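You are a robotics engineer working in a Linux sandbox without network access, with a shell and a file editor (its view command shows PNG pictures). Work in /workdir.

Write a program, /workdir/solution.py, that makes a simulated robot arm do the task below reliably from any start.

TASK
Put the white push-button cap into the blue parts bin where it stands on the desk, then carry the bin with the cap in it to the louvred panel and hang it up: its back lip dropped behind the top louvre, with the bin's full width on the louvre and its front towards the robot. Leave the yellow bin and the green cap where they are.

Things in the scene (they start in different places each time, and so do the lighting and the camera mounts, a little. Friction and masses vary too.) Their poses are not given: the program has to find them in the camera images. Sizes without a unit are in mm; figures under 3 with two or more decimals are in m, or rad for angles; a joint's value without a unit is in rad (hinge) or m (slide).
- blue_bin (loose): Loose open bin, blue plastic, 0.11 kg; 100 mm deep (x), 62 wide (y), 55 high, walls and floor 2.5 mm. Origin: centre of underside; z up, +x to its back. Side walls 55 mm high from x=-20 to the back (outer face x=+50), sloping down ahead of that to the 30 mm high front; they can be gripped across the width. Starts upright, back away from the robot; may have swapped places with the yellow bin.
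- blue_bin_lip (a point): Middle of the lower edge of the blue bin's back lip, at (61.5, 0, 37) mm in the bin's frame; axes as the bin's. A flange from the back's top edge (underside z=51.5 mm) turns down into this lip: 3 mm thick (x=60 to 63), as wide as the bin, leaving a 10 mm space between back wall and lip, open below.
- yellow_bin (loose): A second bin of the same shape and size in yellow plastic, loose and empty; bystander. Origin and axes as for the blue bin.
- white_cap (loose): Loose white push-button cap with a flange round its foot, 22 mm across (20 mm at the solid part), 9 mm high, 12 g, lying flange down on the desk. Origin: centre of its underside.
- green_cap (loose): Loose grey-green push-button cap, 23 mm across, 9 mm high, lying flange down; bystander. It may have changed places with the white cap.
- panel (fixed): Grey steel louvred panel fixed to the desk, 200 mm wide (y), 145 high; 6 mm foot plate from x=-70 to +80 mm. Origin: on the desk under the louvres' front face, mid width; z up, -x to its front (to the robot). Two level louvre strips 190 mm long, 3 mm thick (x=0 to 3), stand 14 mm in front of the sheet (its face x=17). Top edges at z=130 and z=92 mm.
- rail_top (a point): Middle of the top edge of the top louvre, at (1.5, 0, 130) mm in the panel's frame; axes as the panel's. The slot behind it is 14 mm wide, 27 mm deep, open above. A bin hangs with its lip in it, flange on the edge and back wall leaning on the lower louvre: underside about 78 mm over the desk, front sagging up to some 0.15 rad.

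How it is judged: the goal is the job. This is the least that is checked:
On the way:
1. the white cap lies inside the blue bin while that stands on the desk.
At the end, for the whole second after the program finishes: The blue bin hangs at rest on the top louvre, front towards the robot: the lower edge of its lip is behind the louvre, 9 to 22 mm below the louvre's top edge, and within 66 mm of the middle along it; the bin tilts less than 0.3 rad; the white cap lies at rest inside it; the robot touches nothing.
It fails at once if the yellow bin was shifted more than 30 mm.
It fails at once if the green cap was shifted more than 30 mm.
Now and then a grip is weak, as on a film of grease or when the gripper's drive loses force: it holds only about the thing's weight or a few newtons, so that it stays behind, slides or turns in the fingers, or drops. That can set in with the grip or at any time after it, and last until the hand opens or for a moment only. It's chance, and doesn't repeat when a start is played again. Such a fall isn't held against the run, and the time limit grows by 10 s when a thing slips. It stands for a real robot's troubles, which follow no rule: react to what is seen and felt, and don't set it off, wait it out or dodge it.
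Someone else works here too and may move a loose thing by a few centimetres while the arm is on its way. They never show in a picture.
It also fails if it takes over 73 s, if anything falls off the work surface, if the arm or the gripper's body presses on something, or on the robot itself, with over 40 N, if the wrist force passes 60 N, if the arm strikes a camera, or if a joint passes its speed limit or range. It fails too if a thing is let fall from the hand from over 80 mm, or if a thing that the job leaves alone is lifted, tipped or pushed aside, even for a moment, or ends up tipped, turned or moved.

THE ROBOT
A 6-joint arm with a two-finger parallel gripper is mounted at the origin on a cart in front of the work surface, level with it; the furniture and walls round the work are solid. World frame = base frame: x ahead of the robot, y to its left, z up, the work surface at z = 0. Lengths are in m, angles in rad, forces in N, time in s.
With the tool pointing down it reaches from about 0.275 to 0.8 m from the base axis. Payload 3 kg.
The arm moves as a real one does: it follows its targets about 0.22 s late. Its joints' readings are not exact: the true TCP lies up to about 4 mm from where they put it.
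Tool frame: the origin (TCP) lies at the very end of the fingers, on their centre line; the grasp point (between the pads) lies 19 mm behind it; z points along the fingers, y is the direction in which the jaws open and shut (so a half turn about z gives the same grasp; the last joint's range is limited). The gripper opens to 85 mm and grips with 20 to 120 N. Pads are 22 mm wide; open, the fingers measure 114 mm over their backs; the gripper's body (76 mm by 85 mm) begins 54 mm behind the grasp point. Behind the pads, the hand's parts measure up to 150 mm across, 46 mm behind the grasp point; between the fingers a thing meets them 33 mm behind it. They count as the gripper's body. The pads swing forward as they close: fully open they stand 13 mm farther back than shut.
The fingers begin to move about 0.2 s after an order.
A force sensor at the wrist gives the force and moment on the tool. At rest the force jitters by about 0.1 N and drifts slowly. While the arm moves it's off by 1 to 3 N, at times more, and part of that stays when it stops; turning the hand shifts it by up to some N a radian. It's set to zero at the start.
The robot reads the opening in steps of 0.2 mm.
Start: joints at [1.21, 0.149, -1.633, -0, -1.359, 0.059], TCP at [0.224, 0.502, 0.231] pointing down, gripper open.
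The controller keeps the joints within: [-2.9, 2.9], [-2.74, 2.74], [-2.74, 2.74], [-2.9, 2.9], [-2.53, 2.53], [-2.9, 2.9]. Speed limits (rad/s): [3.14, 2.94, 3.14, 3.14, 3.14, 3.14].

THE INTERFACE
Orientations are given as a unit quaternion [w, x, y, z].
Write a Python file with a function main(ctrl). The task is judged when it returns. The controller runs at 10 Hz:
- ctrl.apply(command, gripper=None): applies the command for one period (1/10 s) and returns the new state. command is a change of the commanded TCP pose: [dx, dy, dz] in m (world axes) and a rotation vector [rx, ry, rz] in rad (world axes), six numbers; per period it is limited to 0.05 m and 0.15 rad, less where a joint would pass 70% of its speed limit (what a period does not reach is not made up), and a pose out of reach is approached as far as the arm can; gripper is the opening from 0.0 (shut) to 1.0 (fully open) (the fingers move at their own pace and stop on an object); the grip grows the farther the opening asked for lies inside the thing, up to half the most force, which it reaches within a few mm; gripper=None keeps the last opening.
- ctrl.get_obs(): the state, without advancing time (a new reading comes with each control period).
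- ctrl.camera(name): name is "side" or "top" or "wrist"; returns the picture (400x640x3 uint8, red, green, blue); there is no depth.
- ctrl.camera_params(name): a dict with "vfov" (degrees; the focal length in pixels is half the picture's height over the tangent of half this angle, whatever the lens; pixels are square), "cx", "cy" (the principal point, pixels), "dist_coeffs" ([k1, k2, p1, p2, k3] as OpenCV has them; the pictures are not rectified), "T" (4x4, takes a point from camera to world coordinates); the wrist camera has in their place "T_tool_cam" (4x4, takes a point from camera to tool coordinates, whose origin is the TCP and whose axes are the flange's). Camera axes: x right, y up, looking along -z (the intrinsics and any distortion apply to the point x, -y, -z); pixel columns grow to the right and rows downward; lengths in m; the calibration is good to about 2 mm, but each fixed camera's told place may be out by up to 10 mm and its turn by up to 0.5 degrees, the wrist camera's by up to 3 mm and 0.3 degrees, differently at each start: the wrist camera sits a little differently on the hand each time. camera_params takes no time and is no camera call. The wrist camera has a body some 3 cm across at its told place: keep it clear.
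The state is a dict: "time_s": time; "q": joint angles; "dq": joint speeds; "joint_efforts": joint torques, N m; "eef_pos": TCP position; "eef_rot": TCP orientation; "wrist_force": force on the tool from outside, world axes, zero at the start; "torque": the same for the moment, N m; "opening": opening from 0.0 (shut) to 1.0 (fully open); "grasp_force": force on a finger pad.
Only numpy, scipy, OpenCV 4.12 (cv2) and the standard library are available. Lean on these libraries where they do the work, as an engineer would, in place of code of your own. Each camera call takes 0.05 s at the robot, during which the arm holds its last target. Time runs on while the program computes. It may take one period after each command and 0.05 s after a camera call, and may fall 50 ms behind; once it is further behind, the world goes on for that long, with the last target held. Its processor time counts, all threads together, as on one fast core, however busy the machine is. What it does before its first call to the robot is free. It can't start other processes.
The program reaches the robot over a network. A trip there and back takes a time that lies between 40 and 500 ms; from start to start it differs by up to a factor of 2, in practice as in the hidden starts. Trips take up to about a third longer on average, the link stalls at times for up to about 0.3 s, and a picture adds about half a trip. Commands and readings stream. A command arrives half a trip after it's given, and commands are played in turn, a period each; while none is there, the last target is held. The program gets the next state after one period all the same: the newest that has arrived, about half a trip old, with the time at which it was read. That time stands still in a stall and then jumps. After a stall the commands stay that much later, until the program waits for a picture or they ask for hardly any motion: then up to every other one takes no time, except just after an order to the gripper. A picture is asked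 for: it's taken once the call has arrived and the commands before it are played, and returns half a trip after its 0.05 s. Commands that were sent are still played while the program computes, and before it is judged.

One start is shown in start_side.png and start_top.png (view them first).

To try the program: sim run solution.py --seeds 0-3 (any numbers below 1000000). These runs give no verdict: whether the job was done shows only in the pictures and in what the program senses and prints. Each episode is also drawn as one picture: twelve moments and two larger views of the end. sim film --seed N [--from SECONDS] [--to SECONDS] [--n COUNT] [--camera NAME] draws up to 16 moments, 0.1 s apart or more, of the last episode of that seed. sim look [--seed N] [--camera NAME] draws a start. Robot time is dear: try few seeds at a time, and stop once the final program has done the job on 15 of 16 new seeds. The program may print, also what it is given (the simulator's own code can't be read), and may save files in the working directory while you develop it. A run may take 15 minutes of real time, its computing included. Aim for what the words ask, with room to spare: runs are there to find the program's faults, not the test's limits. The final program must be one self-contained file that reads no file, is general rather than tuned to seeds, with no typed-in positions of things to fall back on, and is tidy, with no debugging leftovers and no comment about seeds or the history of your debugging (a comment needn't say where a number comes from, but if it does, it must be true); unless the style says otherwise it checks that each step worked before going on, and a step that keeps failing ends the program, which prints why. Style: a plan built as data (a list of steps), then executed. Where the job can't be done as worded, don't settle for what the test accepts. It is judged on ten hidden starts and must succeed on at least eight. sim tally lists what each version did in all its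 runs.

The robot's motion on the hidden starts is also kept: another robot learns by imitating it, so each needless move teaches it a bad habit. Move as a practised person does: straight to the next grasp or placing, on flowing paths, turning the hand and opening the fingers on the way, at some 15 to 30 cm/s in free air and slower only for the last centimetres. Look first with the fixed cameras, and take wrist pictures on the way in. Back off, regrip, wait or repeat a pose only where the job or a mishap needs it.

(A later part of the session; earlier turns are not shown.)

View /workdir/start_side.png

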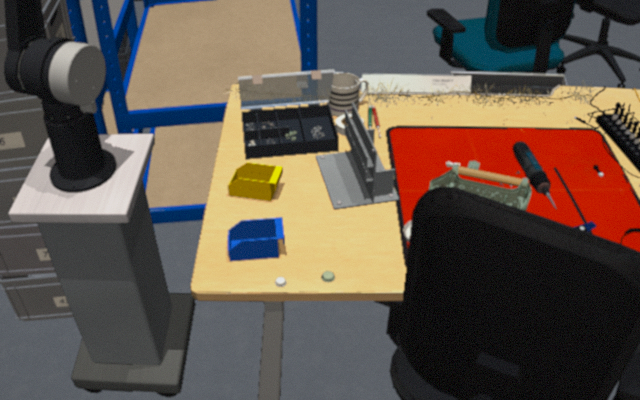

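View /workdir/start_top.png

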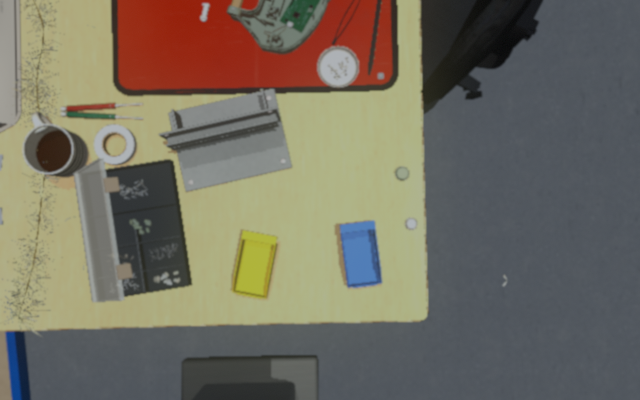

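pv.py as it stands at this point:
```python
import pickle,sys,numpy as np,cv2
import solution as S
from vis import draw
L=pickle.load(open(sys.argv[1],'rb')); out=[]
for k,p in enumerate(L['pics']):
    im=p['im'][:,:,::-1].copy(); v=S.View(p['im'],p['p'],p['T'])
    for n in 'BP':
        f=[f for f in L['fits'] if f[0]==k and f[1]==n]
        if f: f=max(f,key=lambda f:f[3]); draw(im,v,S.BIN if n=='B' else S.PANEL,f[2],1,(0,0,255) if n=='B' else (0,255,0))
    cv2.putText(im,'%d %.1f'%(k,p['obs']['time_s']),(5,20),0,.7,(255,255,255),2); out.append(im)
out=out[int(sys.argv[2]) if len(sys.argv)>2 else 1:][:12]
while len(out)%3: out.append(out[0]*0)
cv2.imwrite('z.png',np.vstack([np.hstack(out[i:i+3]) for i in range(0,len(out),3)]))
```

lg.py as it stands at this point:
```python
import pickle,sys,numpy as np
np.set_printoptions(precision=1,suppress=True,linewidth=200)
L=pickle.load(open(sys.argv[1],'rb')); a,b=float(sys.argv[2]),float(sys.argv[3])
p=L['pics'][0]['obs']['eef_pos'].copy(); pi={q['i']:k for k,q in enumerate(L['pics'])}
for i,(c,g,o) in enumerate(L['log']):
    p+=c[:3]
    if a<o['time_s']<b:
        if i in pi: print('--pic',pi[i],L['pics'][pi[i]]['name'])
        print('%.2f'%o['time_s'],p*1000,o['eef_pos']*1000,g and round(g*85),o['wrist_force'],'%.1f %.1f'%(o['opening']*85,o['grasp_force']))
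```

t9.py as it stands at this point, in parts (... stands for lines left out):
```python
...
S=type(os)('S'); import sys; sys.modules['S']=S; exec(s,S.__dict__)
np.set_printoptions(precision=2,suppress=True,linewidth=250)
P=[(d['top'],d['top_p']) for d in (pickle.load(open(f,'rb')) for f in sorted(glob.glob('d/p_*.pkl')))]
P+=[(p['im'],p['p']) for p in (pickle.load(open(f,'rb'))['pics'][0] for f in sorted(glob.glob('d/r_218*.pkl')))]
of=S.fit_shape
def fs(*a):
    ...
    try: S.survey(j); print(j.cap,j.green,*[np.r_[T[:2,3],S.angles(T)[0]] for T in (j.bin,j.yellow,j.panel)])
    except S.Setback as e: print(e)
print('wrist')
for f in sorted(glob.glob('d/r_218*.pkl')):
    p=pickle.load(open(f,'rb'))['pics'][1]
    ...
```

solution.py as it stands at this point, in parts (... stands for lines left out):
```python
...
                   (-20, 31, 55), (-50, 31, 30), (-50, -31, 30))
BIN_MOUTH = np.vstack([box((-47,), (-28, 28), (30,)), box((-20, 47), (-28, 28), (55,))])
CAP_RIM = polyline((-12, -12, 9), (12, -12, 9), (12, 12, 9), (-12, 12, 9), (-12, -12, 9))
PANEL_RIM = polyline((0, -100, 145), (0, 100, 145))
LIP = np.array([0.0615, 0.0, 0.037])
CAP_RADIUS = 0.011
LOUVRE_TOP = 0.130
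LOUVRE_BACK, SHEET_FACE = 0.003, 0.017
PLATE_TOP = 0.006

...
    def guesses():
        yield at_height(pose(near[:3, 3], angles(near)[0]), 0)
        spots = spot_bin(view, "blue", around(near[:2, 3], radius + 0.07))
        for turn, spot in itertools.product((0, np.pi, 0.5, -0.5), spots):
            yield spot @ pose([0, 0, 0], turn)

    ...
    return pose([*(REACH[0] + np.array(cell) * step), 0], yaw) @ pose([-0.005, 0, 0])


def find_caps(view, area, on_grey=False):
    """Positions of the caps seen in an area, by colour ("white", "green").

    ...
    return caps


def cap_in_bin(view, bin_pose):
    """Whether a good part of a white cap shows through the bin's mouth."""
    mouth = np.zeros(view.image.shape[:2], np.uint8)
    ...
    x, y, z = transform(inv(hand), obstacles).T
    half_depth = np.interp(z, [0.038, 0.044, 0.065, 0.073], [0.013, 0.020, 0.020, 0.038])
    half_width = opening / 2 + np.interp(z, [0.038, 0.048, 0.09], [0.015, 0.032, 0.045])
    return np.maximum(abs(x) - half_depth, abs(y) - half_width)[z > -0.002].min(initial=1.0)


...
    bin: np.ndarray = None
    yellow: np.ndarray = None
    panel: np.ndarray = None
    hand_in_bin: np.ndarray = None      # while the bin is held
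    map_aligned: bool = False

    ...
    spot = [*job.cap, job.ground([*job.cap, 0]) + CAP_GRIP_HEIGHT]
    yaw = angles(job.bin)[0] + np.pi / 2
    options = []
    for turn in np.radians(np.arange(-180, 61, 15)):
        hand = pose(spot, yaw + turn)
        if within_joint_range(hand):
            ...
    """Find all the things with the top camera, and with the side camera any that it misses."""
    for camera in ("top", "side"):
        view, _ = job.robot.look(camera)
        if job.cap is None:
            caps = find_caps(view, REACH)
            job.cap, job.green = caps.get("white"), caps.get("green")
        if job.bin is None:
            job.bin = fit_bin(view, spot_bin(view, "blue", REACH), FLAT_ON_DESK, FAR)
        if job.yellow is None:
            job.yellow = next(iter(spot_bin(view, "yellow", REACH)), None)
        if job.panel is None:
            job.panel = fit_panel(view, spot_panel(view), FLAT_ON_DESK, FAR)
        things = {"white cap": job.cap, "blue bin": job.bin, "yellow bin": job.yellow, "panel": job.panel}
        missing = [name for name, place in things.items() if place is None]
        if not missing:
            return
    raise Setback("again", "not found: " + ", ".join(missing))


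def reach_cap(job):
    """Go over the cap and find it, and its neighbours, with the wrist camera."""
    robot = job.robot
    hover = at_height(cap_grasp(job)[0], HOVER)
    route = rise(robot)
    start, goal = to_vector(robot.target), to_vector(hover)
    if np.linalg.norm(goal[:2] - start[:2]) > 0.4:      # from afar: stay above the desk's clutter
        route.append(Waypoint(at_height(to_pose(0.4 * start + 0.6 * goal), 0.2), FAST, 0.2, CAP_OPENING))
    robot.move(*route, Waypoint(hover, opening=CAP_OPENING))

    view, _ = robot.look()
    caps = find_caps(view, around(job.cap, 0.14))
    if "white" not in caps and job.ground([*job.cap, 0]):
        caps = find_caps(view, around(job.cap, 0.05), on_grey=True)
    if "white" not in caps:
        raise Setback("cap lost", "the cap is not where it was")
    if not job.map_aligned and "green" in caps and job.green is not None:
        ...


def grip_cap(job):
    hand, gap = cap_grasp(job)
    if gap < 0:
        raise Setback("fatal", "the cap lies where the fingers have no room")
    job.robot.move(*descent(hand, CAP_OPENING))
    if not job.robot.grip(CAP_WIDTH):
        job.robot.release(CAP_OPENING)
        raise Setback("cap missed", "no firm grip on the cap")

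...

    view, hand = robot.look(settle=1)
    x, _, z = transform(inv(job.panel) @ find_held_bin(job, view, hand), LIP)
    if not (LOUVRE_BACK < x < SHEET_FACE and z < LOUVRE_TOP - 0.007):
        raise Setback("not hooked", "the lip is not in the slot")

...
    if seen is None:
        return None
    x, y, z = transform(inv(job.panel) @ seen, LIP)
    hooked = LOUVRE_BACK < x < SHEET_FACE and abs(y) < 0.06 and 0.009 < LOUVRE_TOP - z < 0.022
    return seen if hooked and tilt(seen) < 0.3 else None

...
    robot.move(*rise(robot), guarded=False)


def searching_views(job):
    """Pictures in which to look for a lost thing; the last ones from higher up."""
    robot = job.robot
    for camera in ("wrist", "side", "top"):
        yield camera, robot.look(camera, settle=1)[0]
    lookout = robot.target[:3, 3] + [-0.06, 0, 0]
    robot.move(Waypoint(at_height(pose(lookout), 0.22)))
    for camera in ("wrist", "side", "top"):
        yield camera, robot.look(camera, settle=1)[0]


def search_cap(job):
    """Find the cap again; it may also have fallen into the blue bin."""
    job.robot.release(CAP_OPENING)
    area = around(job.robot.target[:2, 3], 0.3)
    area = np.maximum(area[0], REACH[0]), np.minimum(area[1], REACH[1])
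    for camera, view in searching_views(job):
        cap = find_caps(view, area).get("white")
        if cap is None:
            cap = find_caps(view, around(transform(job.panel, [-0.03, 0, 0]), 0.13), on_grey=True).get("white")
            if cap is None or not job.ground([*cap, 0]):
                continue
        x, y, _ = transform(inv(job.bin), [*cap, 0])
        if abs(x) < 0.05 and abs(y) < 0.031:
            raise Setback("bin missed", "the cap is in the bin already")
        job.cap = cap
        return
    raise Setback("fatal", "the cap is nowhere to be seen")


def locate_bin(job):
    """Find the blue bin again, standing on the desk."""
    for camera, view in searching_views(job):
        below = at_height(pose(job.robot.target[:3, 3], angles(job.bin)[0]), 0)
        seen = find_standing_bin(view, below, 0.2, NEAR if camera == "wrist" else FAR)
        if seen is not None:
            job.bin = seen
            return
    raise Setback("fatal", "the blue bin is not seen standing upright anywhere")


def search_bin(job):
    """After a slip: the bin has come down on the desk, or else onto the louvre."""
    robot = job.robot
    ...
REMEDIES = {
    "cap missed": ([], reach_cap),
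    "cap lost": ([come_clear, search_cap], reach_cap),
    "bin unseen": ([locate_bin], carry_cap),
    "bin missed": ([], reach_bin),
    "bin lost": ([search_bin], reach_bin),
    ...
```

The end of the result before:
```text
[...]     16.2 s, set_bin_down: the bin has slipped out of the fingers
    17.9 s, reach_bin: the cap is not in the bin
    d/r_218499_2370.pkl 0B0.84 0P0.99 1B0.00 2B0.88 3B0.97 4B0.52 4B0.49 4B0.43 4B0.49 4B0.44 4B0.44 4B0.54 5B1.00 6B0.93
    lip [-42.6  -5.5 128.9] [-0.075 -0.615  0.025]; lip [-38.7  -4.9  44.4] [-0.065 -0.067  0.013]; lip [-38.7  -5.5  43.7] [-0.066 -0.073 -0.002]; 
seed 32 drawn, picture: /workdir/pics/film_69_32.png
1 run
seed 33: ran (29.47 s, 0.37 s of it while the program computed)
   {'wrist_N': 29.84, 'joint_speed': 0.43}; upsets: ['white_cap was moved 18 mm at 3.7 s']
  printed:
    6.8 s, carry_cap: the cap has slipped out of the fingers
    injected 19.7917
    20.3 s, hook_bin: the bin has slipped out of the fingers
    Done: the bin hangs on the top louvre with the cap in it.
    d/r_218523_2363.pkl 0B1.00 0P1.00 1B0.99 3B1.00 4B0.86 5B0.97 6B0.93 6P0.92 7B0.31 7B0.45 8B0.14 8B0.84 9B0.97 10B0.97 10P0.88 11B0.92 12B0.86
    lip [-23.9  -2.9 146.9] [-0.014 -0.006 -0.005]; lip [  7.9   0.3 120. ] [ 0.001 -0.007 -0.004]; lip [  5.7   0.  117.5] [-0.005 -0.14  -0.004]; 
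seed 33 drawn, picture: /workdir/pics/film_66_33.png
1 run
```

```bash
cd /workdir; python3 pv.py d/r_218499_2370.pkl 3; cp z.png z2.png; python3 pv.py d/r_218506_2362.pkl 1;  python3 lg.py d/r_218499_2370.pkl 15.3 20 | cut -c1-110
```

View /workdir/z2.png

View /workdir/z.png

```text
15.37 [565.1 -56.8 126.6] [516.5 -59.3 116.9] 72 [-0.2 -0.4 -1.1] 61.0 68.8
15.47 [568.  -56.7 127.4] [534.2 -58.9 122.4] 72 [ 0.5 -1.1 -1.6] 61.0 68.8
15.56 [568.5 -56.7 127.6] [548.3 -58.8 126.6] 72 [ 0.3 -0.5 -1.2] 61.0 68.8
15.67 [568.5 -56.7 127.6] [559.7 -58.5 129.6] 0.0 [ 0.9 -0.2 -0.3] 71.4 0.0
15.77 [568.5 -56.7 127.6] [564.7 -57.6 129.8] None [-0.1  0.3  0.8] 72.0 0.0
--pic 4 wrist
16.21 [565.  -56.8 126.6] [568.4 -56.7 128.3] None [-0.4 -0.1 -0.1] 24.0 0.0
16.32 [565.  -56.8 126.6] [568.4 -56.6 128.2] 85 [-0.1  0.1  0.2] 7.9 0.0
16.41 [565.  -56.8 126.6] [568.4 -56.6 128.2] 85 [-0.2  0.2  0.2] 0.0 0.0
16.52 [565.  -56.8 126.6] [568.2 -56.5 128. ] 85 [ 0.1 -0.1  0.6] 0.5 0.0
16.59 [565.  -56.8 126.6] [566.8 -56.5 126.7] 85 [-0.5 -0.3  0.3] 10.9 0.0
16.69 [565.  -56.8 126.6] [565.  -56.4 125.4] 85 [-0.3 -0.  -0.6] 25.6 0.0
16.81 [565.  -56.8 126.6] [564.6 -56.4 126.2] 85 [-0.2  0.2  0.4] 42.9 0.0
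16.92 [565.  -56.8 126.6] [564.7 -56.4 126.9] None [-0.3  0.3 -0.2] 59.1 0.0
--pic 5 wrist
17.22 [564.2 -56.8 123. ] [565.1 -56.4 127.1] 85 [-0.1 -0.   0.1] 85.0 0.0
17.30 [561.6 -56.8 112.3] [565.1 -56.4 127.1] 85 [-0.3 -0.1 -0.1] 85.0 0.0
17.39 [557.8 -56.7  96.3] [565.1 -56.4 126.7] 85 [-0.1 -0.2  0. ] 85.0 0.0
17.51 [555.3 -56.7  85.6] [564.8 -56.4 124.2] 85 [-0.2  0.5  0.5] 85.0 0.0
17.61 [554.5 -56.7  82.5] [563.  -56.1 115.3] 85 [ 0.5 -1.   1.7] 85.0 0.0
17.72 [554.4 -56.7  82. ] [559.  -55.1 100.4] 85 [-0.8 -0.7 -0. ] 85.0 0.0
--pic 6 wrist
18.01 [554.4 -56.7  82. ] [554.9 -56.   84. ] 39 [-0.4 -0.2 -0.2] 85.0 0.0
18.12 [554.4 -56.7  82. ] [554.9 -56.2  83.3] None [-0.2  0.3  0. ] 85.0 0.0
--pic 7 wrist
18.41 [555.7 -54.4  82. ] [554.7 -56.4  82.7] 39 [-0.1  0.  -0.1] 61.2 0.0
18.51 [559.5 -47.5  82. ] [554.6 -56.4  82.6] 39 [-0.3 -0.1  0.2] 46.4 0.0
18.62 [565.7 -36.   82. ] [554.5 -55.3  81.9] 39 [ 0.3 -0.2  0.2] 39.0 0.0
18.72 [574.3 -20.3  82. ] [554.3 -51.5  79.9] 39 [-0.4 -0.1 -0.6] 39.0 0.0
18.81 [583.2  -4.   82. ] [557.9 -45.   79.4] 39 [-1.2 -0.9  0.8] 39.0 0.0
18.92 [592.2  12.4  82. ] [566.4 -33.2  79.9] 39 [ 0.5 -1.4 -1. ] 39.0 0.0
19.02 [601.1  28.8  82. ] [574.3 -19.3  80.1] 39 [-0.2  0.3 -2.1] 39.0 0.0
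19.12 [610.   45.1  82. ] [582.8  -4.   80. ] 39 [ 0.5  0.6 -0.7] 39.0 0.0
19.21 [619.   61.5  82. ] [590.8  10.6  80. ] 39 [ 0.5  1.  -0.1] 39.0 0.0
19.32 [627.9  77.8  82. ] [600.3  27.8  80. ] 39 [-1.2  0.2  0.1] 39.0 0.0
19.42 [636.8  94.2  82. ] [608.5  43.   80. ] 39 [-0.2  0.5  0.1] 39.0 0.0
19.50 [645.8 110.6  82. ] [615.6  55.9  80. ] 39 [0.4 0.6 1.4] 39.0 0.0
19.62 [654.7 126.9  82. ] [626.3  73.8  80.3] 39 [  8.6 -23.7   5.1] 39.0 0.0
```

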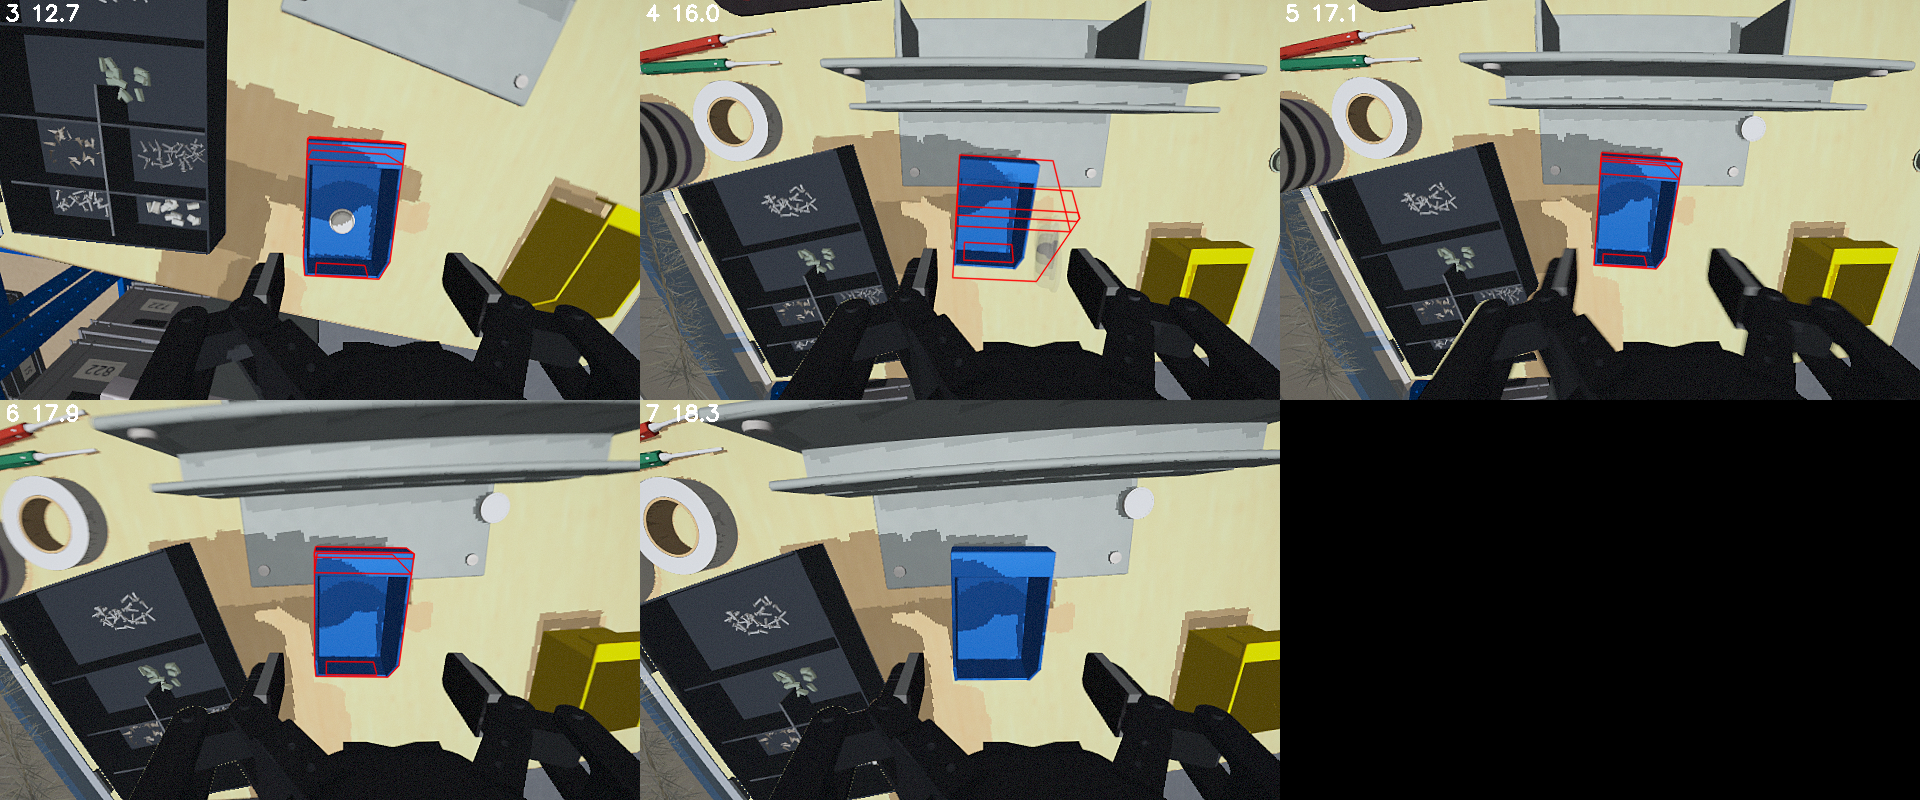

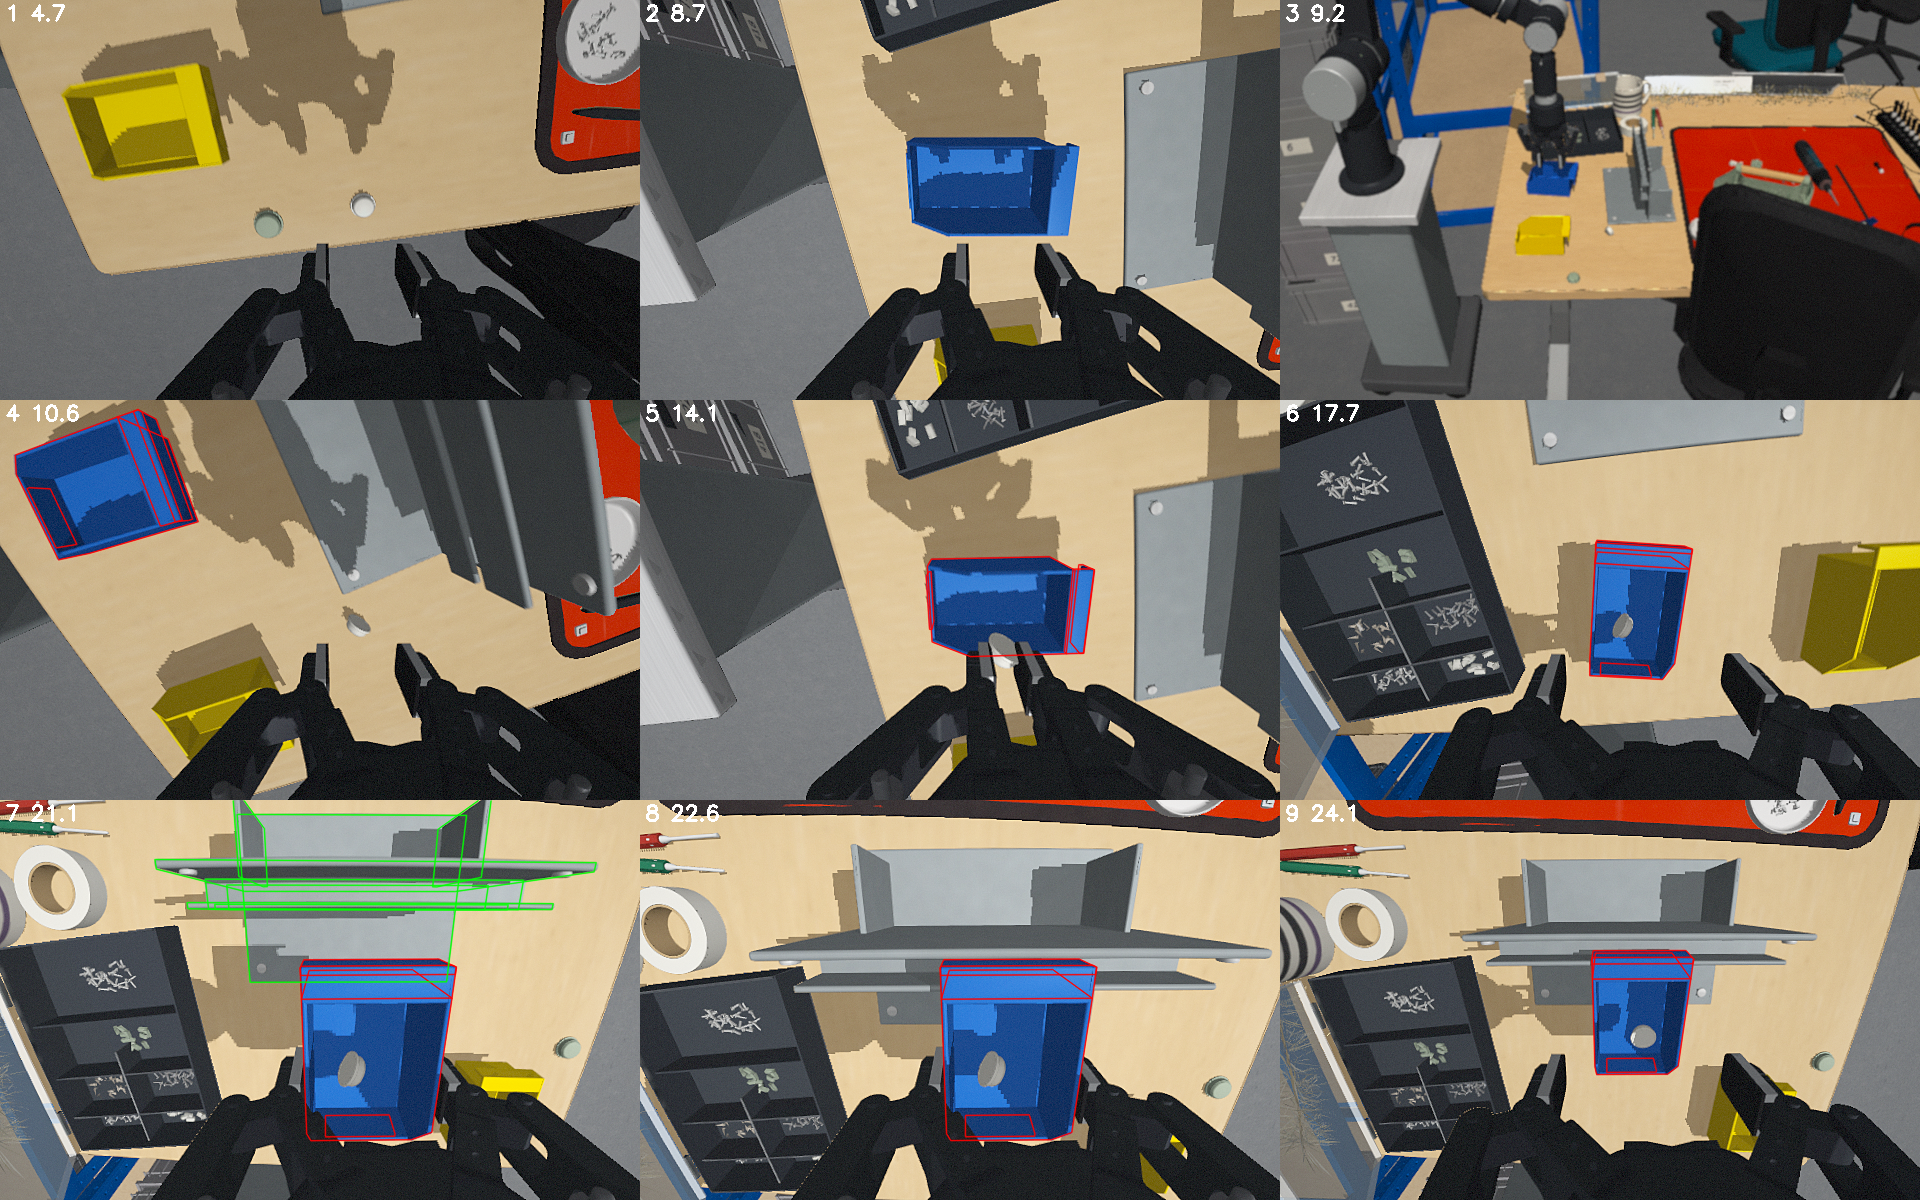

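```bash
cd /workdir; python3 - <<'E'
s=open('solution.py').read()
def rep(a,b):
    global s
    assert a in s,a
    s=s.replace(a,b)
a=s.index('def find_caps'); b=s.index('def cap_in_bin')
s=s[:a]+'''def find_discs(view, area):
    """Pale discs of a cap's size, clearest first, as (position, greenness, clarity).

    Nearly all the way round, such a disc is more neutral in colour than the desk or blue bin
    next to it, or brighter than the grey next to it.
    """
    step, margin = 0.002, 9
    red, green, blue = view.plan(area, 0.004, step)
    neutral = neutrality(red, green, blue)
    coloured = ((red > 1.1 * blue) & (green > 0.6 * red) & (green > 50)) | (blue > 1.6 * red + 25)
    grey = (neutral > 0.75) & (green > 50)
    distance = np.hypot(*np.mgrid[-7:8, -7:8]) * step
    core = (distance < 0.0085) / (distance < 0.0085).sum()
    shifts = [np.round(0.0175 / step * np.array([np.sin(a), np.cos(a)])).astype(int)
              for a in np.arange(16) * np.pi / 8]
    contrast = np.zeros((len(shifts), *red.shape), np.float32)
    for feature, ground in ((neutral, coloured), (0.6 * np.log(blue + 10), grey)):
        inside = cv2.filter2D(feature, -1, core)
        outside = cv2.blur(np.where(ground, feature, inside + 0.1), (3, 3))
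        contrast = np.maximum(contrast, [inside - np.roll(outside, shift, axis=(0, 1)) for shift in shifts])
    plain = contrast > 0.06
    enclosed = (plain.sum(axis=0) >= 12) & ((plain != np.roll(plain, 1, axis=0)).sum(axis=0) <= 4)
    clarity = enclosed * 0.4 * np.tanh(contrast / 0.4).mean(axis=0) * plain.mean(axis=0) ** 3
    peaks = (clarity > 0.04) & (clarity == maximum_filter(clarity, 9))

    discs = []
    for row, col in np.argwhere(peaks[margin:-margin, margin:-margin]) + margin:
        patch = np.s_[row - 7:row + 8, col - 7:col + 8]
        r, g, b = ((channel[patch] * core).sum() + 1 for channel in (red, green, blue))
        blob = (neutral[patch] > neutrality(r, g, b) - 0.1) & (green[patch] > 50) & (distance < 0.0145)
        if grey[patch][(distance > 0.014) & (distance < 0.018)].mean() > 0.3:
            blob &= blue[patch] > 0.85 * b
        large = blob.sum() * step ** 2 > 0.6 * np.pi * CAP_RADIUS ** 2
        if large and neutrality(r, g, b) > 0.72 and g > 0.975 * np.sqrt(r * b):
            centre = area[0] + (np.argwhere(blob).mean(axis=0) + [row - 7, col - 7])[::-1] * step
            discs.append((centre, g / np.sqrt(r * b), clarity[row, col]))
    return sorted(discs, key=lambda disc: -disc[2])


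def find_caps(view, area, panel):
    """Positions of the caps seen in an area, by colour ("white", "green")."""
    uprights = view.project(transform(panel, np.vstack(PANEL[1:])))
    uprights = cv2.convexHull(uprights.astype(np.float32))
    discs = [disc for disc in find_discs(view, area)
             if cv2.pointPolygonTest(uprights, tuple(view.project([*disc[0], 0.004])), False) < 0]
    # With both caps in sight they are told apart by comparison, which a colour cast cannot upset.
    pair = [greenness for _, greenness, _ in discs[:2]]
    limit = np.clip(np.mean(pair), 1.05, 1.11) if pair and np.ptp(pair) > 0.045 else 1.078
    caps = {}
    for centre, greenness, clarity in discs:
        if greenness > limit:
            caps.setdefault("green", centre)
        elif clarity > 0.085:
            caps.setdefault("white", centre)
    return caps


'''+s[b:]
rep("(0, np.pi, 0.5, -0.5), spots","(0, np.pi, np.pi / 2, -np.pi / 2), spots")
rep('''        if job.cap is None:
            caps = find_caps(view, REACH)
            job.cap, job.green = caps.get("white"), caps.get("green")
''','')
rep('''spot_panel(view), FLAT_ON_DESK, FAR)
''','''spot_panel(view), FLAT_ON_DESK, FAR)
        if job.cap is None and job.panel is not None:
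            caps = find_caps(view, REACH, job.panel)
            job.cap, job.green = caps.get("white"), caps.get("green")
''')
rep('''        if not missing:
            return
''','''        if not missing:
            places = np.array([job.cap, job.bin[:2, 3], job.yellow[:2, 3], job.panel[:2, 3]])
            job.work_area = places.min(axis=0) - 0.11, places.max(axis=0) + 0.08
            return
''')
rep('''    hand_in_bin: np.ndarray = None ''','''    work_area: tuple = None             # corners of the stretch of desk that they take up
    hand_in_bin: np.ndarray = None ''')
rep('''    caps = find_caps(view, around(job.cap, 0.14))
    if "white" not in caps and job.ground([*job.cap, 0]):
        caps = find_caps(view, around(job.cap, 0.05), on_grey=True)
    if "white" not in caps:''','''    caps = find_caps(view, around(job.cap, 0.14), job.panel)
    if "white" not in caps or np.linalg.norm(caps["white"] - job.cap) > 0.08:''')
rep('''    hover = at_height(cap_grasp(job)[0], HOVER)
    route = rise(robot)
''','''    hand, gap = cap_grasp(job)
    if gap < -0.008:
        raise Setback("fatal", "the cap lies where the hand has no room")
    hover = at_height(hand, HOVER)
    route = rise(robot)
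''')
rep("the cap lies where the fingers have no room","the cap lies where the hand has no room")
rep("PANEL_RIM = polyline((0, -100, 145), (0, 100, 145))","PANEL_RIM = polyline((0, -95, 130), (0, 95, 130), (19, 100, 145), (19, -100, 145), (0, -95, 130))")
rep('''    return np.maximum(abs(x) - half_depth, abs(y) - half_width)[z > -0.002].min(initial=1.0)''','''    camera_side = np.where(z > 0.12, 0.1, half_depth)
    gaps = np.max([x - camera_side, -x - half_depth, abs(y) - half_width], axis=0)
    return gaps[z > -0.002].min(initial=1.0)''')
rep("np.arange(-180, 61, 15)","np.arange(-180, 180, 15)")
a=s.index('def searching_views'); b=s.index('def search_bin')
s=s[:a]+'''def searching_views(job):
    """Pictures in which to look for a lost thing: from here, then from high over the blue bin."""
    robot = job.robot
    for camera in ("wrist", "side", "top"):
        yield camera, robot.look(camera, settle=1)[0]
    lookout = pose([job.bin[0, 3] - 0.02, job.bin[1, 3], 0.22])
    robot.move(Waypoint(at_height(robot.target, 0.18), blend=0.05), Waypoint(lookout))
    for camera in ("wrist", "side", "top"):
        yield camera, robot.look(camera, settle=1)[0]


def search_cap(job):
    """Find the cap again; it may also have fallen into the blue bin."""
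    job.robot.release(CAP_OPENING)
    for camera, view in searching_views(job):
        cap = find_caps(view, job.work_area, job.panel).get("white")
        if cap is not None:
            inside = np.all(abs(transform(inv(job.bin), [*cap, 0])[:2]) < [0.05, 0.031])
        else:
            seen = find_standing_bin(view, job.bin, 0.05) if camera == "wrist" else None
            inside = seen is not None and job.robot.target[2, 3] > 0.2 and cap_in_bin(view, seen)
        if inside:
            raise Setback("cap in bin", "the cap has come to lie in the bin")
        if cap is not None:
            job.cap = cap
            return
    raise Setback("fatal", "the cap is nowhere to be seen")


def locate_bin(job):
    """Find the blue bin again, standing on the desk."""
    below = at_height(pose(job.robot.target[:3, 3], angles(job.bin)[0]), 0)
    for camera, view in searching_views(job):
        seen = find_standing_bin(view, below, 0.15, NEAR if camera == "wrist" else FAR)
        if seen is not None:
            job.bin = seen
            return
    raise Setback("fatal", "the blue bin is not seen standing upright anywhere")


'''+s[b:]
rep('''    "bin unseen":''','''    "cap in bin": ([], reach_bin),
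    "bin unseen":''')
rep("LOUVRE_BACK, SHEET_FACE = 0.003, 0.017","LOUVRE_MIDDLE, SHEET_FACE = 0.0015, 0.017")
rep("if not (LOUVRE_BACK < x < SHEET_FACE and z < LOUVRE_TOP - 0.007):","if not (LOUVRE_MIDDLE < x < SHEET_FACE and z < LOUVRE_TOP - 0.005):")
rep("LOUVRE_BACK < x < SHEET_FACE and abs(y) < 0.06 and 0.009 <","LOUVRE_MIDDLE < x < SHEET_FACE and abs(y) < 0.06 and 0.006 <")
open('solution.py','w').write(s)
E
cat > t11.py <<'E'
import pickle,numpy as np,glob,os,time
import solution as S
np.set_printoptions(precision=3,suppress=True,linewidth=250)
def sh(v,a,P):
    t=time.time(); c=S.find_caps(v,a,P); t=time.time()-t
    print(*['[%.3f %.2f %.3f,%.3f]'%(g,s,*p) for p,g,s in S.find_discs(v,a)[:5]],'=>',*[(k,x.round(2).tolist()) for k,x in c.items()],'%.2f'%t)
for f in sorted(glob.glob('d/p_*.pkl')):
    d=pickle.load(open(f,'rb')); v=S.View(d['top'],d['top_p'],d['top_p']['T']); sh(v,S.REACH,S.spot_panel(v))
for f in sorted(glob.glob('d/r_218*.pkl')):
    L=pickle.load(open(f,'rb')); P=[x for x in L['fits'] if x[1]=='P'][0][2]
    for k,p in enumerate(L['pics']):
        if k<2 or '2362' in f and k<5 or '2370' in f:
            print(f[-8:-4],k,p['name'][:3],end=' '); sh(S.View(p['im'],p['p'],p['T']),S.REACH if k==0 else (np.array([.33,-.46]),np.array([.75,.04])),P)
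E
OPENBLAS_NUM_THREADS=1 python3 t11.py
```

```text
[1.030 0.23 0.588,-0.358] [1.053 0.19 0.411,0.070] [1.047 0.15 0.737,-0.010] [1.064 0.14 0.720,0.250] [1.025 0.14 0.571,0.139] => ('white', [0.59, -0.36]) ('green', [0.51, 0.12]) 0.61
[1.011 0.24 0.502,-0.346] [1.029 0.24 0.417,0.083] [1.069 0.17 0.773,-0.389] [1.040 0.16 0.683,0.251] [1.034 0.16 0.747,-0.015] => ('white', [0.5, -0.35]) ('green', [0.52, 0.13]) 0.22
[1.020 0.22 0.595,-0.343] [1.027 0.21 0.425,0.092] [1.014 0.19 0.587,0.163] [1.100 0.18 0.527,-0.336] [1.029 0.17 0.734,0.274] => ('white', [0.6, -0.34]) ('green', [0.53, -0.34]) 0.30
[1.032 0.24 0.416,0.103] [1.009 0.20 0.583,-0.320] [1.009 0.20 0.577,0.173] [1.107 0.17 0.516,0.155] [1.039 0.16 0.689,0.282] => ('white', [0.42, 0.1]) ('green', [0.52, 0.15]) 0.11
[1.032 0.24 0.404,0.088] [1.024 0.22 0.515,-0.364] [1.021 0.21 0.564,0.157] [1.034 0.18 0.711,0.266] [1.114 0.17 0.576,-0.339] => ('white', [0.4, 0.09]) ('green', [0.58, -0.34]) 0.11
[1.037 0.22 0.426,0.102] [1.011 0.21 0.601,-0.333] [1.016 0.18 0.587,0.170] [1.059 0.18 0.728,0.079] [1.066 0.15 0.708,0.278] => ('white', [0.43, 0.1]) ('green', [0.53, 0.15]) 0.10
[1.025 0.23 0.587,-0.357] [1.026 0.21 0.575,0.150] [1.030 0.20 0.746,-0.059] [1.033 0.19 0.414,0.081] [1.111 0.18 0.514,0.131] => ('white', [0.59, -0.36]) ('green', [0.51, 0.13]) 0.17
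[1.005 0.21 0.504,-0.359] [1.033 0.19 0.415,0.074] [1.027 0.17 0.611,0.270] [1.107 0.17 0.745,0.086] [1.004 0.15 0.577,0.145] => ('white', [0.5, -0.36]) ('green', [0.74, 0.09]) 0.13
[1.038 0.25 0.504,-0.347] [1.044 0.19 0.416,0.080] [1.035 0.18 0.746,0.009] [1.128 0.18 0.586,-0.352] [1.027 0.17 0.578,0.148] => ('white', [0.5, -0.35]) ('green', [0.59, -0.35]) 0.11
[1.033 0.23 0.410,0.070] [1.026 0.23 0.501,-0.364] [1.017 0.20 0.570,0.138] [1.043 0.20 0.607,0.264] [1.040 0.16 0.729,0.026] => ('white', [0.41, 0.07]) ('green', [0.51, 0.12]) 0.13
[1.035 0.23 0.580,-0.347] [1.032 0.20 0.559,0.152] [1.048 0.19 0.398,0.087] [1.129 0.18 0.502,-0.359] [1.046 0.17 0.706,0.262] => ('white', [0.58, -0.35]) ('green', [0.5, -0.36]) 0.10
[1.040 0.25 0.417,0.076] [1.029 0.22 0.579,0.145] [1.032 0.21 0.511,-0.370] [1.120 0.19 0.594,-0.354] [1.119 0.18 0.517,0.126] => ('white', [0.42, 0.08]) ('green', [0.59, -0.35]) 0.11
[1.039 0.25 0.527,-0.330] [1.116 0.20 0.604,-0.325] [1.032 0.19 0.726,0.279] [1.019 0.18 0.580,0.167] [1.034 0.18 0.417,0.097] => ('white', [0.53, -0.33]) ('green', [0.6, -0.32]) 0.10
[1.033 0.23 0.426,0.091] [1.008 0.20 0.610,-0.358] [1.007 0.19 0.587,0.159] [1.098 0.15 0.526,0.142] [1.067 0.14 0.706,0.267] => ('white', [0.43, 0.09]) ('green', [0.53, 0.14]) 0.15
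[1.023 0.20 0.402,0.076] [1.005 0.17 0.493,-0.374] [1.076 0.17 0.712,0.257] [1.068 0.17 0.676,0.254] [1.003 0.15 0.564,0.146] => ('white', [0.4, 0.08]) ('green', [0.76, -0.4]) 0.12
[1.031 0.22 0.411,0.084] [1.005 0.19 0.596,-0.341] [1.026 0.15 0.572,0.153] [1.084 0.15 0.691,0.259] [1.100 0.15 0.512,0.136] => ('white', [0.41, 0.08]) ('green', [0.69, 0.26]) 0.12
[1.049 0.22 0.412,0.096] [1.017 0.19 0.523,-0.365] [1.058 0.15 0.722,0.274] [1.079 0.15 0.678,0.068] [1.020 0.14 0.574,0.164] => ('white', [0.41, 0.1]) ('green', [0.51, 0.15]) 0.30
[1.045 0.25 0.410,0.094] [1.026 0.23 0.519,-0.337] [1.023 0.21 0.572,0.163] [1.113 0.18 0.581,-0.348] [1.111 0.17 0.510,0.143] => ('white', [0.41, 0.09]) ('green', [0.58, -0.35]) 0.13
[1.011 0.23 0.508,-0.357] [1.041 0.19 0.411,0.088] [1.043 0.19 0.721,0.267] [1.084 0.18 0.764,-0.385] [1.014 0.18 0.667,0.252] => ('white', [0.51, -0.36]) ('green', [0.76, -0.39]) 0.09
[1.017 0.23 0.585,-0.351] [1.029 0.21 0.416,0.098] [1.037 0.18 0.746,0.036] [1.012 0.16 0.578,0.166] [1.108 0.16 0.520,-0.343] => ('white', [0.58, -0.35]) ('green', [0.52, -0.34]) 0.12
[1.028 0.23 0.414,0.072] [1.009 0.18 0.575,0.142] [1.007 0.17 0.506,-0.367] [1.041 0.16 0.607,0.270] [1.103 0.15 0.514,0.124] => ('white', [0.41, 0.07]) ('green', [0.51, 0.12]) 0.12
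[1.022 0.23 0.505,-0.354] [1.030 0.22 0.409,0.078] [1.017 0.19 0.570,0.146] [1.106 0.17 0.578,-0.357] [1.005 0.17 0.722,-0.030] => ('white', [0.5, -0.35]) ('green', [0.58, -0.36]) 0.11
[1.044 0.22 0.582,-0.371] [1.021 0.20 0.566,0.150] [1.041 0.17 0.405,0.082] [1.032 0.16 0.731,-0.048] [1.115 0.16 0.493,-0.350] => ('white', [0.58, -0.37]) ('green', [0.49, -0.35]) 0.12
[1.024 0.23 0.514,-0.340] [1.017 0.21 0.580,0.165] [1.115 0.19 0.593,-0.332] [1.034 0.19 0.420,0.099] [1.104 0.16 0.520,0.148] => ('white', [0.51, -0.34]) ('green', [0.59, -0.33]) 0.10
1846 0 top [1.020 0.22 0.496,-0.371] [1.016 0.20 0.565,0.154] [1.109 0.19 0.581,-0.342] [1.034 0.19 0.403,0.088] [1.043 0.17 0.701,-0.008] => ('white', [0.5, -0.37]) ('green', [0.58, -0.34]) 0.12
1846 1 wri [1.005 0.24 0.509,-0.370] [0.986 0.23 0.697,-0.429] [1.092 0.22 0.592,-0.342] [0.987 0.18 0.685,-0.417] [1.026 0.10 0.451,-0.389] => ('white', [0.51, -0.37]) ('green', [0.59, -0.34]) 0.06
1849 0 top [1.028 0.24 0.410,0.094] [1.025 0.23 0.594,-0.326] [1.020 0.22 0.752,-0.173] [1.015 0.21 0.571,0.166] [1.036 0.19 0.725,0.007] => ('white', [0.41, 0.09]) ('green', [0.52, -0.35]) 0.11
1849 1 wri [1.014 0.24 0.596,-0.335] [1.011 0.24 0.629,-0.205] [1.097 0.20 0.523,-0.361] [1.021 0.16 0.687,-0.146] [1.007 0.08 0.681,-0.372] => ('white', [0.6, -0.33]) ('green', [0.52, -0.36]) 0.05
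1850 0 top [1.030 0.22 0.418,0.094] [1.007 0.20 0.508,-0.353] [1.010 0.17 0.579,0.162] [1.051 0.16 0.715,0.061] [1.039 0.15 0.603,0.248] => ('white', [0.42, 0.09]) ('green', [0.77, -0.38]) 0.11
1850 1 wri [1.011 0.27 0.417,-0.395] [1.003 0.26 0.704,-0.421] [1.004 0.23 0.509,-0.359] [1.090 0.17 0.603,-0.359] [1.021 0.13 0.358,-0.394] => ('white', [0.42, -0.4]) ('green', [0.6, -0.36]) 0.04
1851 0 top [1.030 0.23 0.522,-0.341] [1.034 0.22 0.424,0.093] [1.017 0.19 0.587,0.162] [1.107 0.17 0.591,-0.336] [1.037 0.17 0.734,0.272] => ('white', [0.52, -0.34]) ('green', [0.59, -0.34]) 0.15
1851 1 wri [1.011 0.24 0.500,-0.375] [0.993 0.21 0.707,-0.418] [0.996 0.20 0.446,-0.399] [1.098 0.18 0.585,-0.340] [0.996 0.17 0.695,-0.406] => ('white', [0.5, -0.37]) ('green', [0.58, -0.34]) 0.06
1883 0 top [1.034 0.23 0.414,0.092] [1.019 0.17 0.576,0.162] [1.017 0.15 0.529,-0.371] [1.102 0.15 0.737,0.043] [1.101 0.15 0.514,0.144] => ('white', [0.41, 0.09]) ('green', [0.51, 0.14]) 0.15
1883 1 top [1.017 0.15 0.529,-0.371] [1.041 0.09 0.714,-0.149] [1.051 0.08 0.696,-0.145] [1.049 0.08 0.694,-0.028] [1.050 0.07 0.688,-0.058] => ('white', [0.53, -0.37]) ('green', [0.65, -0.14]) 0.05
1889 0 top [1.064 0.24 0.520,-0.339] [1.069 0.22 0.406,0.092] [1.045 0.20 0.567,0.161] [1.062 0.16 0.714,0.269] [1.127 0.15 0.585,-0.364] => ('white', [0.52, -0.34]) ('green', [0.59, -0.36]) 0.13
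1889 1 wri [1.074 0.26 0.700,-0.416] [1.038 0.24 0.530,-0.343] [1.075 0.22 0.447,-0.398] [1.118 0.18 0.595,-0.367] [1.075 0.12 0.679,-0.435] => ('white', [0.7, -0.42]) ('green', [0.6, -0.37]) 0.05
1886 0 top [1.042 0.23 0.409,0.078] [1.010 0.20 0.515,-0.350] [1.038 0.18 0.605,0.274] [1.052 0.17 0.719,0.257] [1.074 0.16 0.689,0.256] => ('white', [0.41, 0.08]) ('green', [0.51, 0.13]) 0.11
1886 1 wri [1.002 0.28 0.712,-0.195] [1.016 0.24 0.541,-0.346] [1.014 0.21 0.601,-0.187] [0.985 0.19 0.696,-0.426] [1.098 0.15 0.584,-0.357] => ('white', [0.54, -0.35]) ('green', [0.58, -0.36]) 0.04
1892 0 top [1.030 0.23 0.530,-0.332] [1.036 0.22 0.419,0.092] [1.041 0.18 0.726,0.271] [1.028 0.18 0.580,0.162] [1.122 0.18 0.599,-0.339] => ('white', [0.53, -0.33]) ('green', [0.6, -0.34]) 0.81
1892 1 wri [1.023 0.25 0.558,-0.327] [1.001 0.22 0.705,-0.416] [1.122 0.22 0.598,-0.350] [1.002 0.22 0.456,-0.402] [1.001 0.17 0.695,-0.405] => ('white', [0.56, -0.33]) ('green', [0.6, -0.35]) 0.05
1916 0 top [1.032 0.22 0.598,-0.335] [1.037 0.21 0.421,0.096] [1.018 0.18 0.582,0.166] [1.034 0.17 0.728,0.276] [1.057 0.16 0.745,0.060] => ('white', [0.6, -0.34]) ('green', [0.52, 0.15]) 1.43
1916 1 wri [1.025 0.26 0.589,-0.344] [1.100 0.20 0.517,-0.347] [1.046 0.15 0.605,-0.383] [1.046 0.12 0.559,-0.384] [1.034 0.11 0.633,-0.390] => ('white', [0.59, -0.34]) ('green', [0.52, -0.35]) 0.05
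1928 0 top [1.015 0.24 0.594,-0.328] [1.030 0.22 0.424,0.097] [1.012 0.17 0.586,0.168] [1.040 0.16 0.735,0.278] [1.106 0.15 0.515,-0.337] => ('white', [0.59, -0.33]) ('green', [0.51, -0.34]) 0.09
1928 1 wri [1.021 0.28 0.517,-0.392] [1.010 0.27 0.585,-0.333] [1.097 0.20 0.507,-0.342] [1.016 0.15 0.701,-0.416] [1.051 0.13 0.612,-0.384] => ('white', [0.52, -0.39]) ('green', [0.51, -0.34]) 0.03
1925 0 top [1.033 0.25 0.410,0.075] [1.006 0.23 0.720,-0.106] [1.028 0.20 0.499,-0.385] [1.017 0.20 0.571,0.146] [1.029 0.18 0.719,0.256] => ('white', [0.41, 0.08]) ('green', [0.58, -0.37]) 0.12
1925 1 wri [1.017 0.23 0.482,-0.358] [1.104 0.20 0.580,-0.358] [0.998 0.13 0.662,-0.422] [1.001 0.12 0.628,-0.440] [1.044 0.08 0.592,-0.388] => ('white', [0.48, -0.36]) ('green', [0.58, -0.36]) 0.05
1943 0 top [1.029 0.22 0.413,0.084] [1.000 0.19 0.580,-0.361] [1.064 0.17 0.725,0.265] [1.003 0.15 0.576,0.154] [1.028 0.12 0.602,0.237] => ('white', [0.41, 0.08]) ('green', [0.51, 0.14]) 0.10
1943 1 wri [1.019 0.25 0.583,-0.355] [1.108 0.18 0.511,-0.366] [1.042 0.16 0.651,-0.219] [1.026 0.16 0.603,-0.214] [1.068 0.07 0.539,-0.386] => ('white', [0.58, -0.36]) ('green', [0.51, -0.37]) 0.04
2366 0 top [1.055 0.22 0.427,0.090] [1.020 0.20 0.518,-0.357] [1.047 0.19 0.756,-0.046] [1.029 0.19 0.588,0.159] [1.060 0.17 0.737,0.271] => ('white', [0.43, 0.09]) ('green', [0.53, 0.14]) 0.33
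2366 1 wri [1.017 0.27 0.622,-0.231] [1.041 0.27 0.710,-0.424] [1.041 0.26 0.434,-0.398] [1.024 0.25 0.510,-0.340] [1.068 0.18 0.653,-0.243] => ('white', [0.62, -0.23]) ('green', [0.59, -0.37]) 0.05
2370 0 top [1.021 0.19 0.416,0.106] [1.006 0.14 0.528,-0.345] [1.004 0.14 0.578,0.175] [1.011 0.13 0.600,0.259] [1.008 0.13 0.673,0.270] => ('white', [0.42, 0.11]) ('green', [0.52, 0.16]) 1.34
2370 1 wri [0.985 0.27 0.700,-0.418] [1.001 0.20 0.528,-0.361] [1.096 0.20 0.588,-0.372] [0.986 0.12 0.673,-0.428] [1.112 0.07 0.512,-0.378] => ('white', [0.7, -0.42]) ('green', [0.59, -0.37]) 0.04
2370 2 wri [1.116 0.37 0.449,-0.211] [0.988 0.30 0.368,-0.296] [1.013 0.28 0.471,-0.093] [1.023 0.26 0.610,-0.160] [1.023 0.24 0.624,-0.167] => ('green', [0.45, -0.21]) ('white', [0.37, -0.3]) 0.03
2370 3 wri [1.006 0.38 0.438,-0.060] [1.002 0.26 0.398,-0.225] [1.104 0.25 0.420,-0.382] [1.109 0.24 0.388,-0.027] [1.124 0.23 0.393,-0.374] => ('white', [0.44, -0.06]) ('green', [0.42, -0.38]) 0.04
2370 4 wri [1.076 0.19 0.495,-0.171] [1.076 0.14 0.722,-0.167] [1.109 0.14 0.456,-0.214] [1.009 0.14 0.500,0.014] [1.061 0.13 0.683,-0.207] => ('white', [0.5, -0.17]) ('green', [0.46, -0.21]) 0.04
2370 5 wri [0.996 0.22 0.623,-0.180] [1.082 0.18 0.495,-0.168] [1.070 0.18 0.720,-0.212] [1.112 0.18 0.725,-0.181] [1.084 0.17 0.722,-0.167] => ('white', [0.62, -0.18]) ('green', [0.5, -0.17]) 0.04
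2370 6 wri [1.122 0.25 0.357,-0.352] [1.003 0.21 0.622,-0.181] [1.024 0.18 0.715,0.000] [1.027 0.17 0.713,-0.018] [1.072 0.15 0.644,-0.286] => ('green', [0.36, -0.35]) ('white', [0.62, -0.18]) 0.04
2370 7 wri [1.122 0.27 0.357,-0.344] [1.000 0.22 0.623,-0.181] [1.105 0.15 0.657,-0.280] [1.125 0.12 0.503,-0.310] [1.109 0.11 0.441,-0.218] => ('green', [0.36, -0.34]) ('white', [0.62, -0.18]) 0.04
2362 0 top [1.021 0.24 0.406,0.079] [1.016 0.24 0.590,-0.357] [1.103 0.18 0.503,-0.364] [1.005 0.18 0.565,0.148] [1.014 0.16 0.382,0.202] => ('white', [0.41, 0.08]) ('green', [0.5, -0.36]) 0.17
2362 1 wri [1.014 0.25 0.598,-0.351] [1.051 0.22 0.607,-0.205] [1.101 0.19 0.513,-0.358] [1.042 0.09 0.573,-0.385] [1.004 0.09 0.647,-0.395] => ('white', [0.6, -0.35]) ('green', [0.51, -0.36]) 0.05
2362 2 wri [1.043 0.22 0.381,-0.240] [1.052 0.21 0.506,-0.220] [1.046 0.21 0.514,-0.138] [1.049 0.19 0.428,-0.127] [1.055 0.16 0.706,-0.236] => ('white', [0.38, -0.24]) 0.04
2362 3 sid [1.025 0.26 0.588,-0.221] [1.144 0.22 0.514,-0.358] [1.014 0.19 0.591,-0.011] [1.020 0.13 0.670,-0.108] [1.023 0.12 0.723,-0.181] => ('white', [0.59, -0.22]) ('green', [0.51, -0.36]) 0.03
2362 4 wri [1.014 0.23 0.584,-0.233] [0.997 0.20 0.688,-0.410] [1.040 0.19 0.423,-0.385] [1.038 0.18 0.453,-0.383] [1.001 0.18 0.436,-0.396] => ('white', [0.58, -0.23]) 0.04
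2363 0 top [1.016 0.22 0.414,0.088] [1.005 0.19 0.509,-0.376] [1.001 0.16 0.578,0.158] [1.014 0.15 0.667,0.251] [1.014 0.14 0.645,0.251] => ('white', [0.41, 0.09]) ('green', [0.51, 0.14]) 0.66
2363 1 wri [0.985 0.26 0.704,-0.430] [0.997 0.21 0.530,-0.369] [1.087 0.15 0.581,-0.348] [1.097 0.11 0.463,-0.190] [1.038 0.09 0.643,-0.392] => ('white', [0.7, -0.43]) ('green', [0.58, -0.35]) 0.03
```

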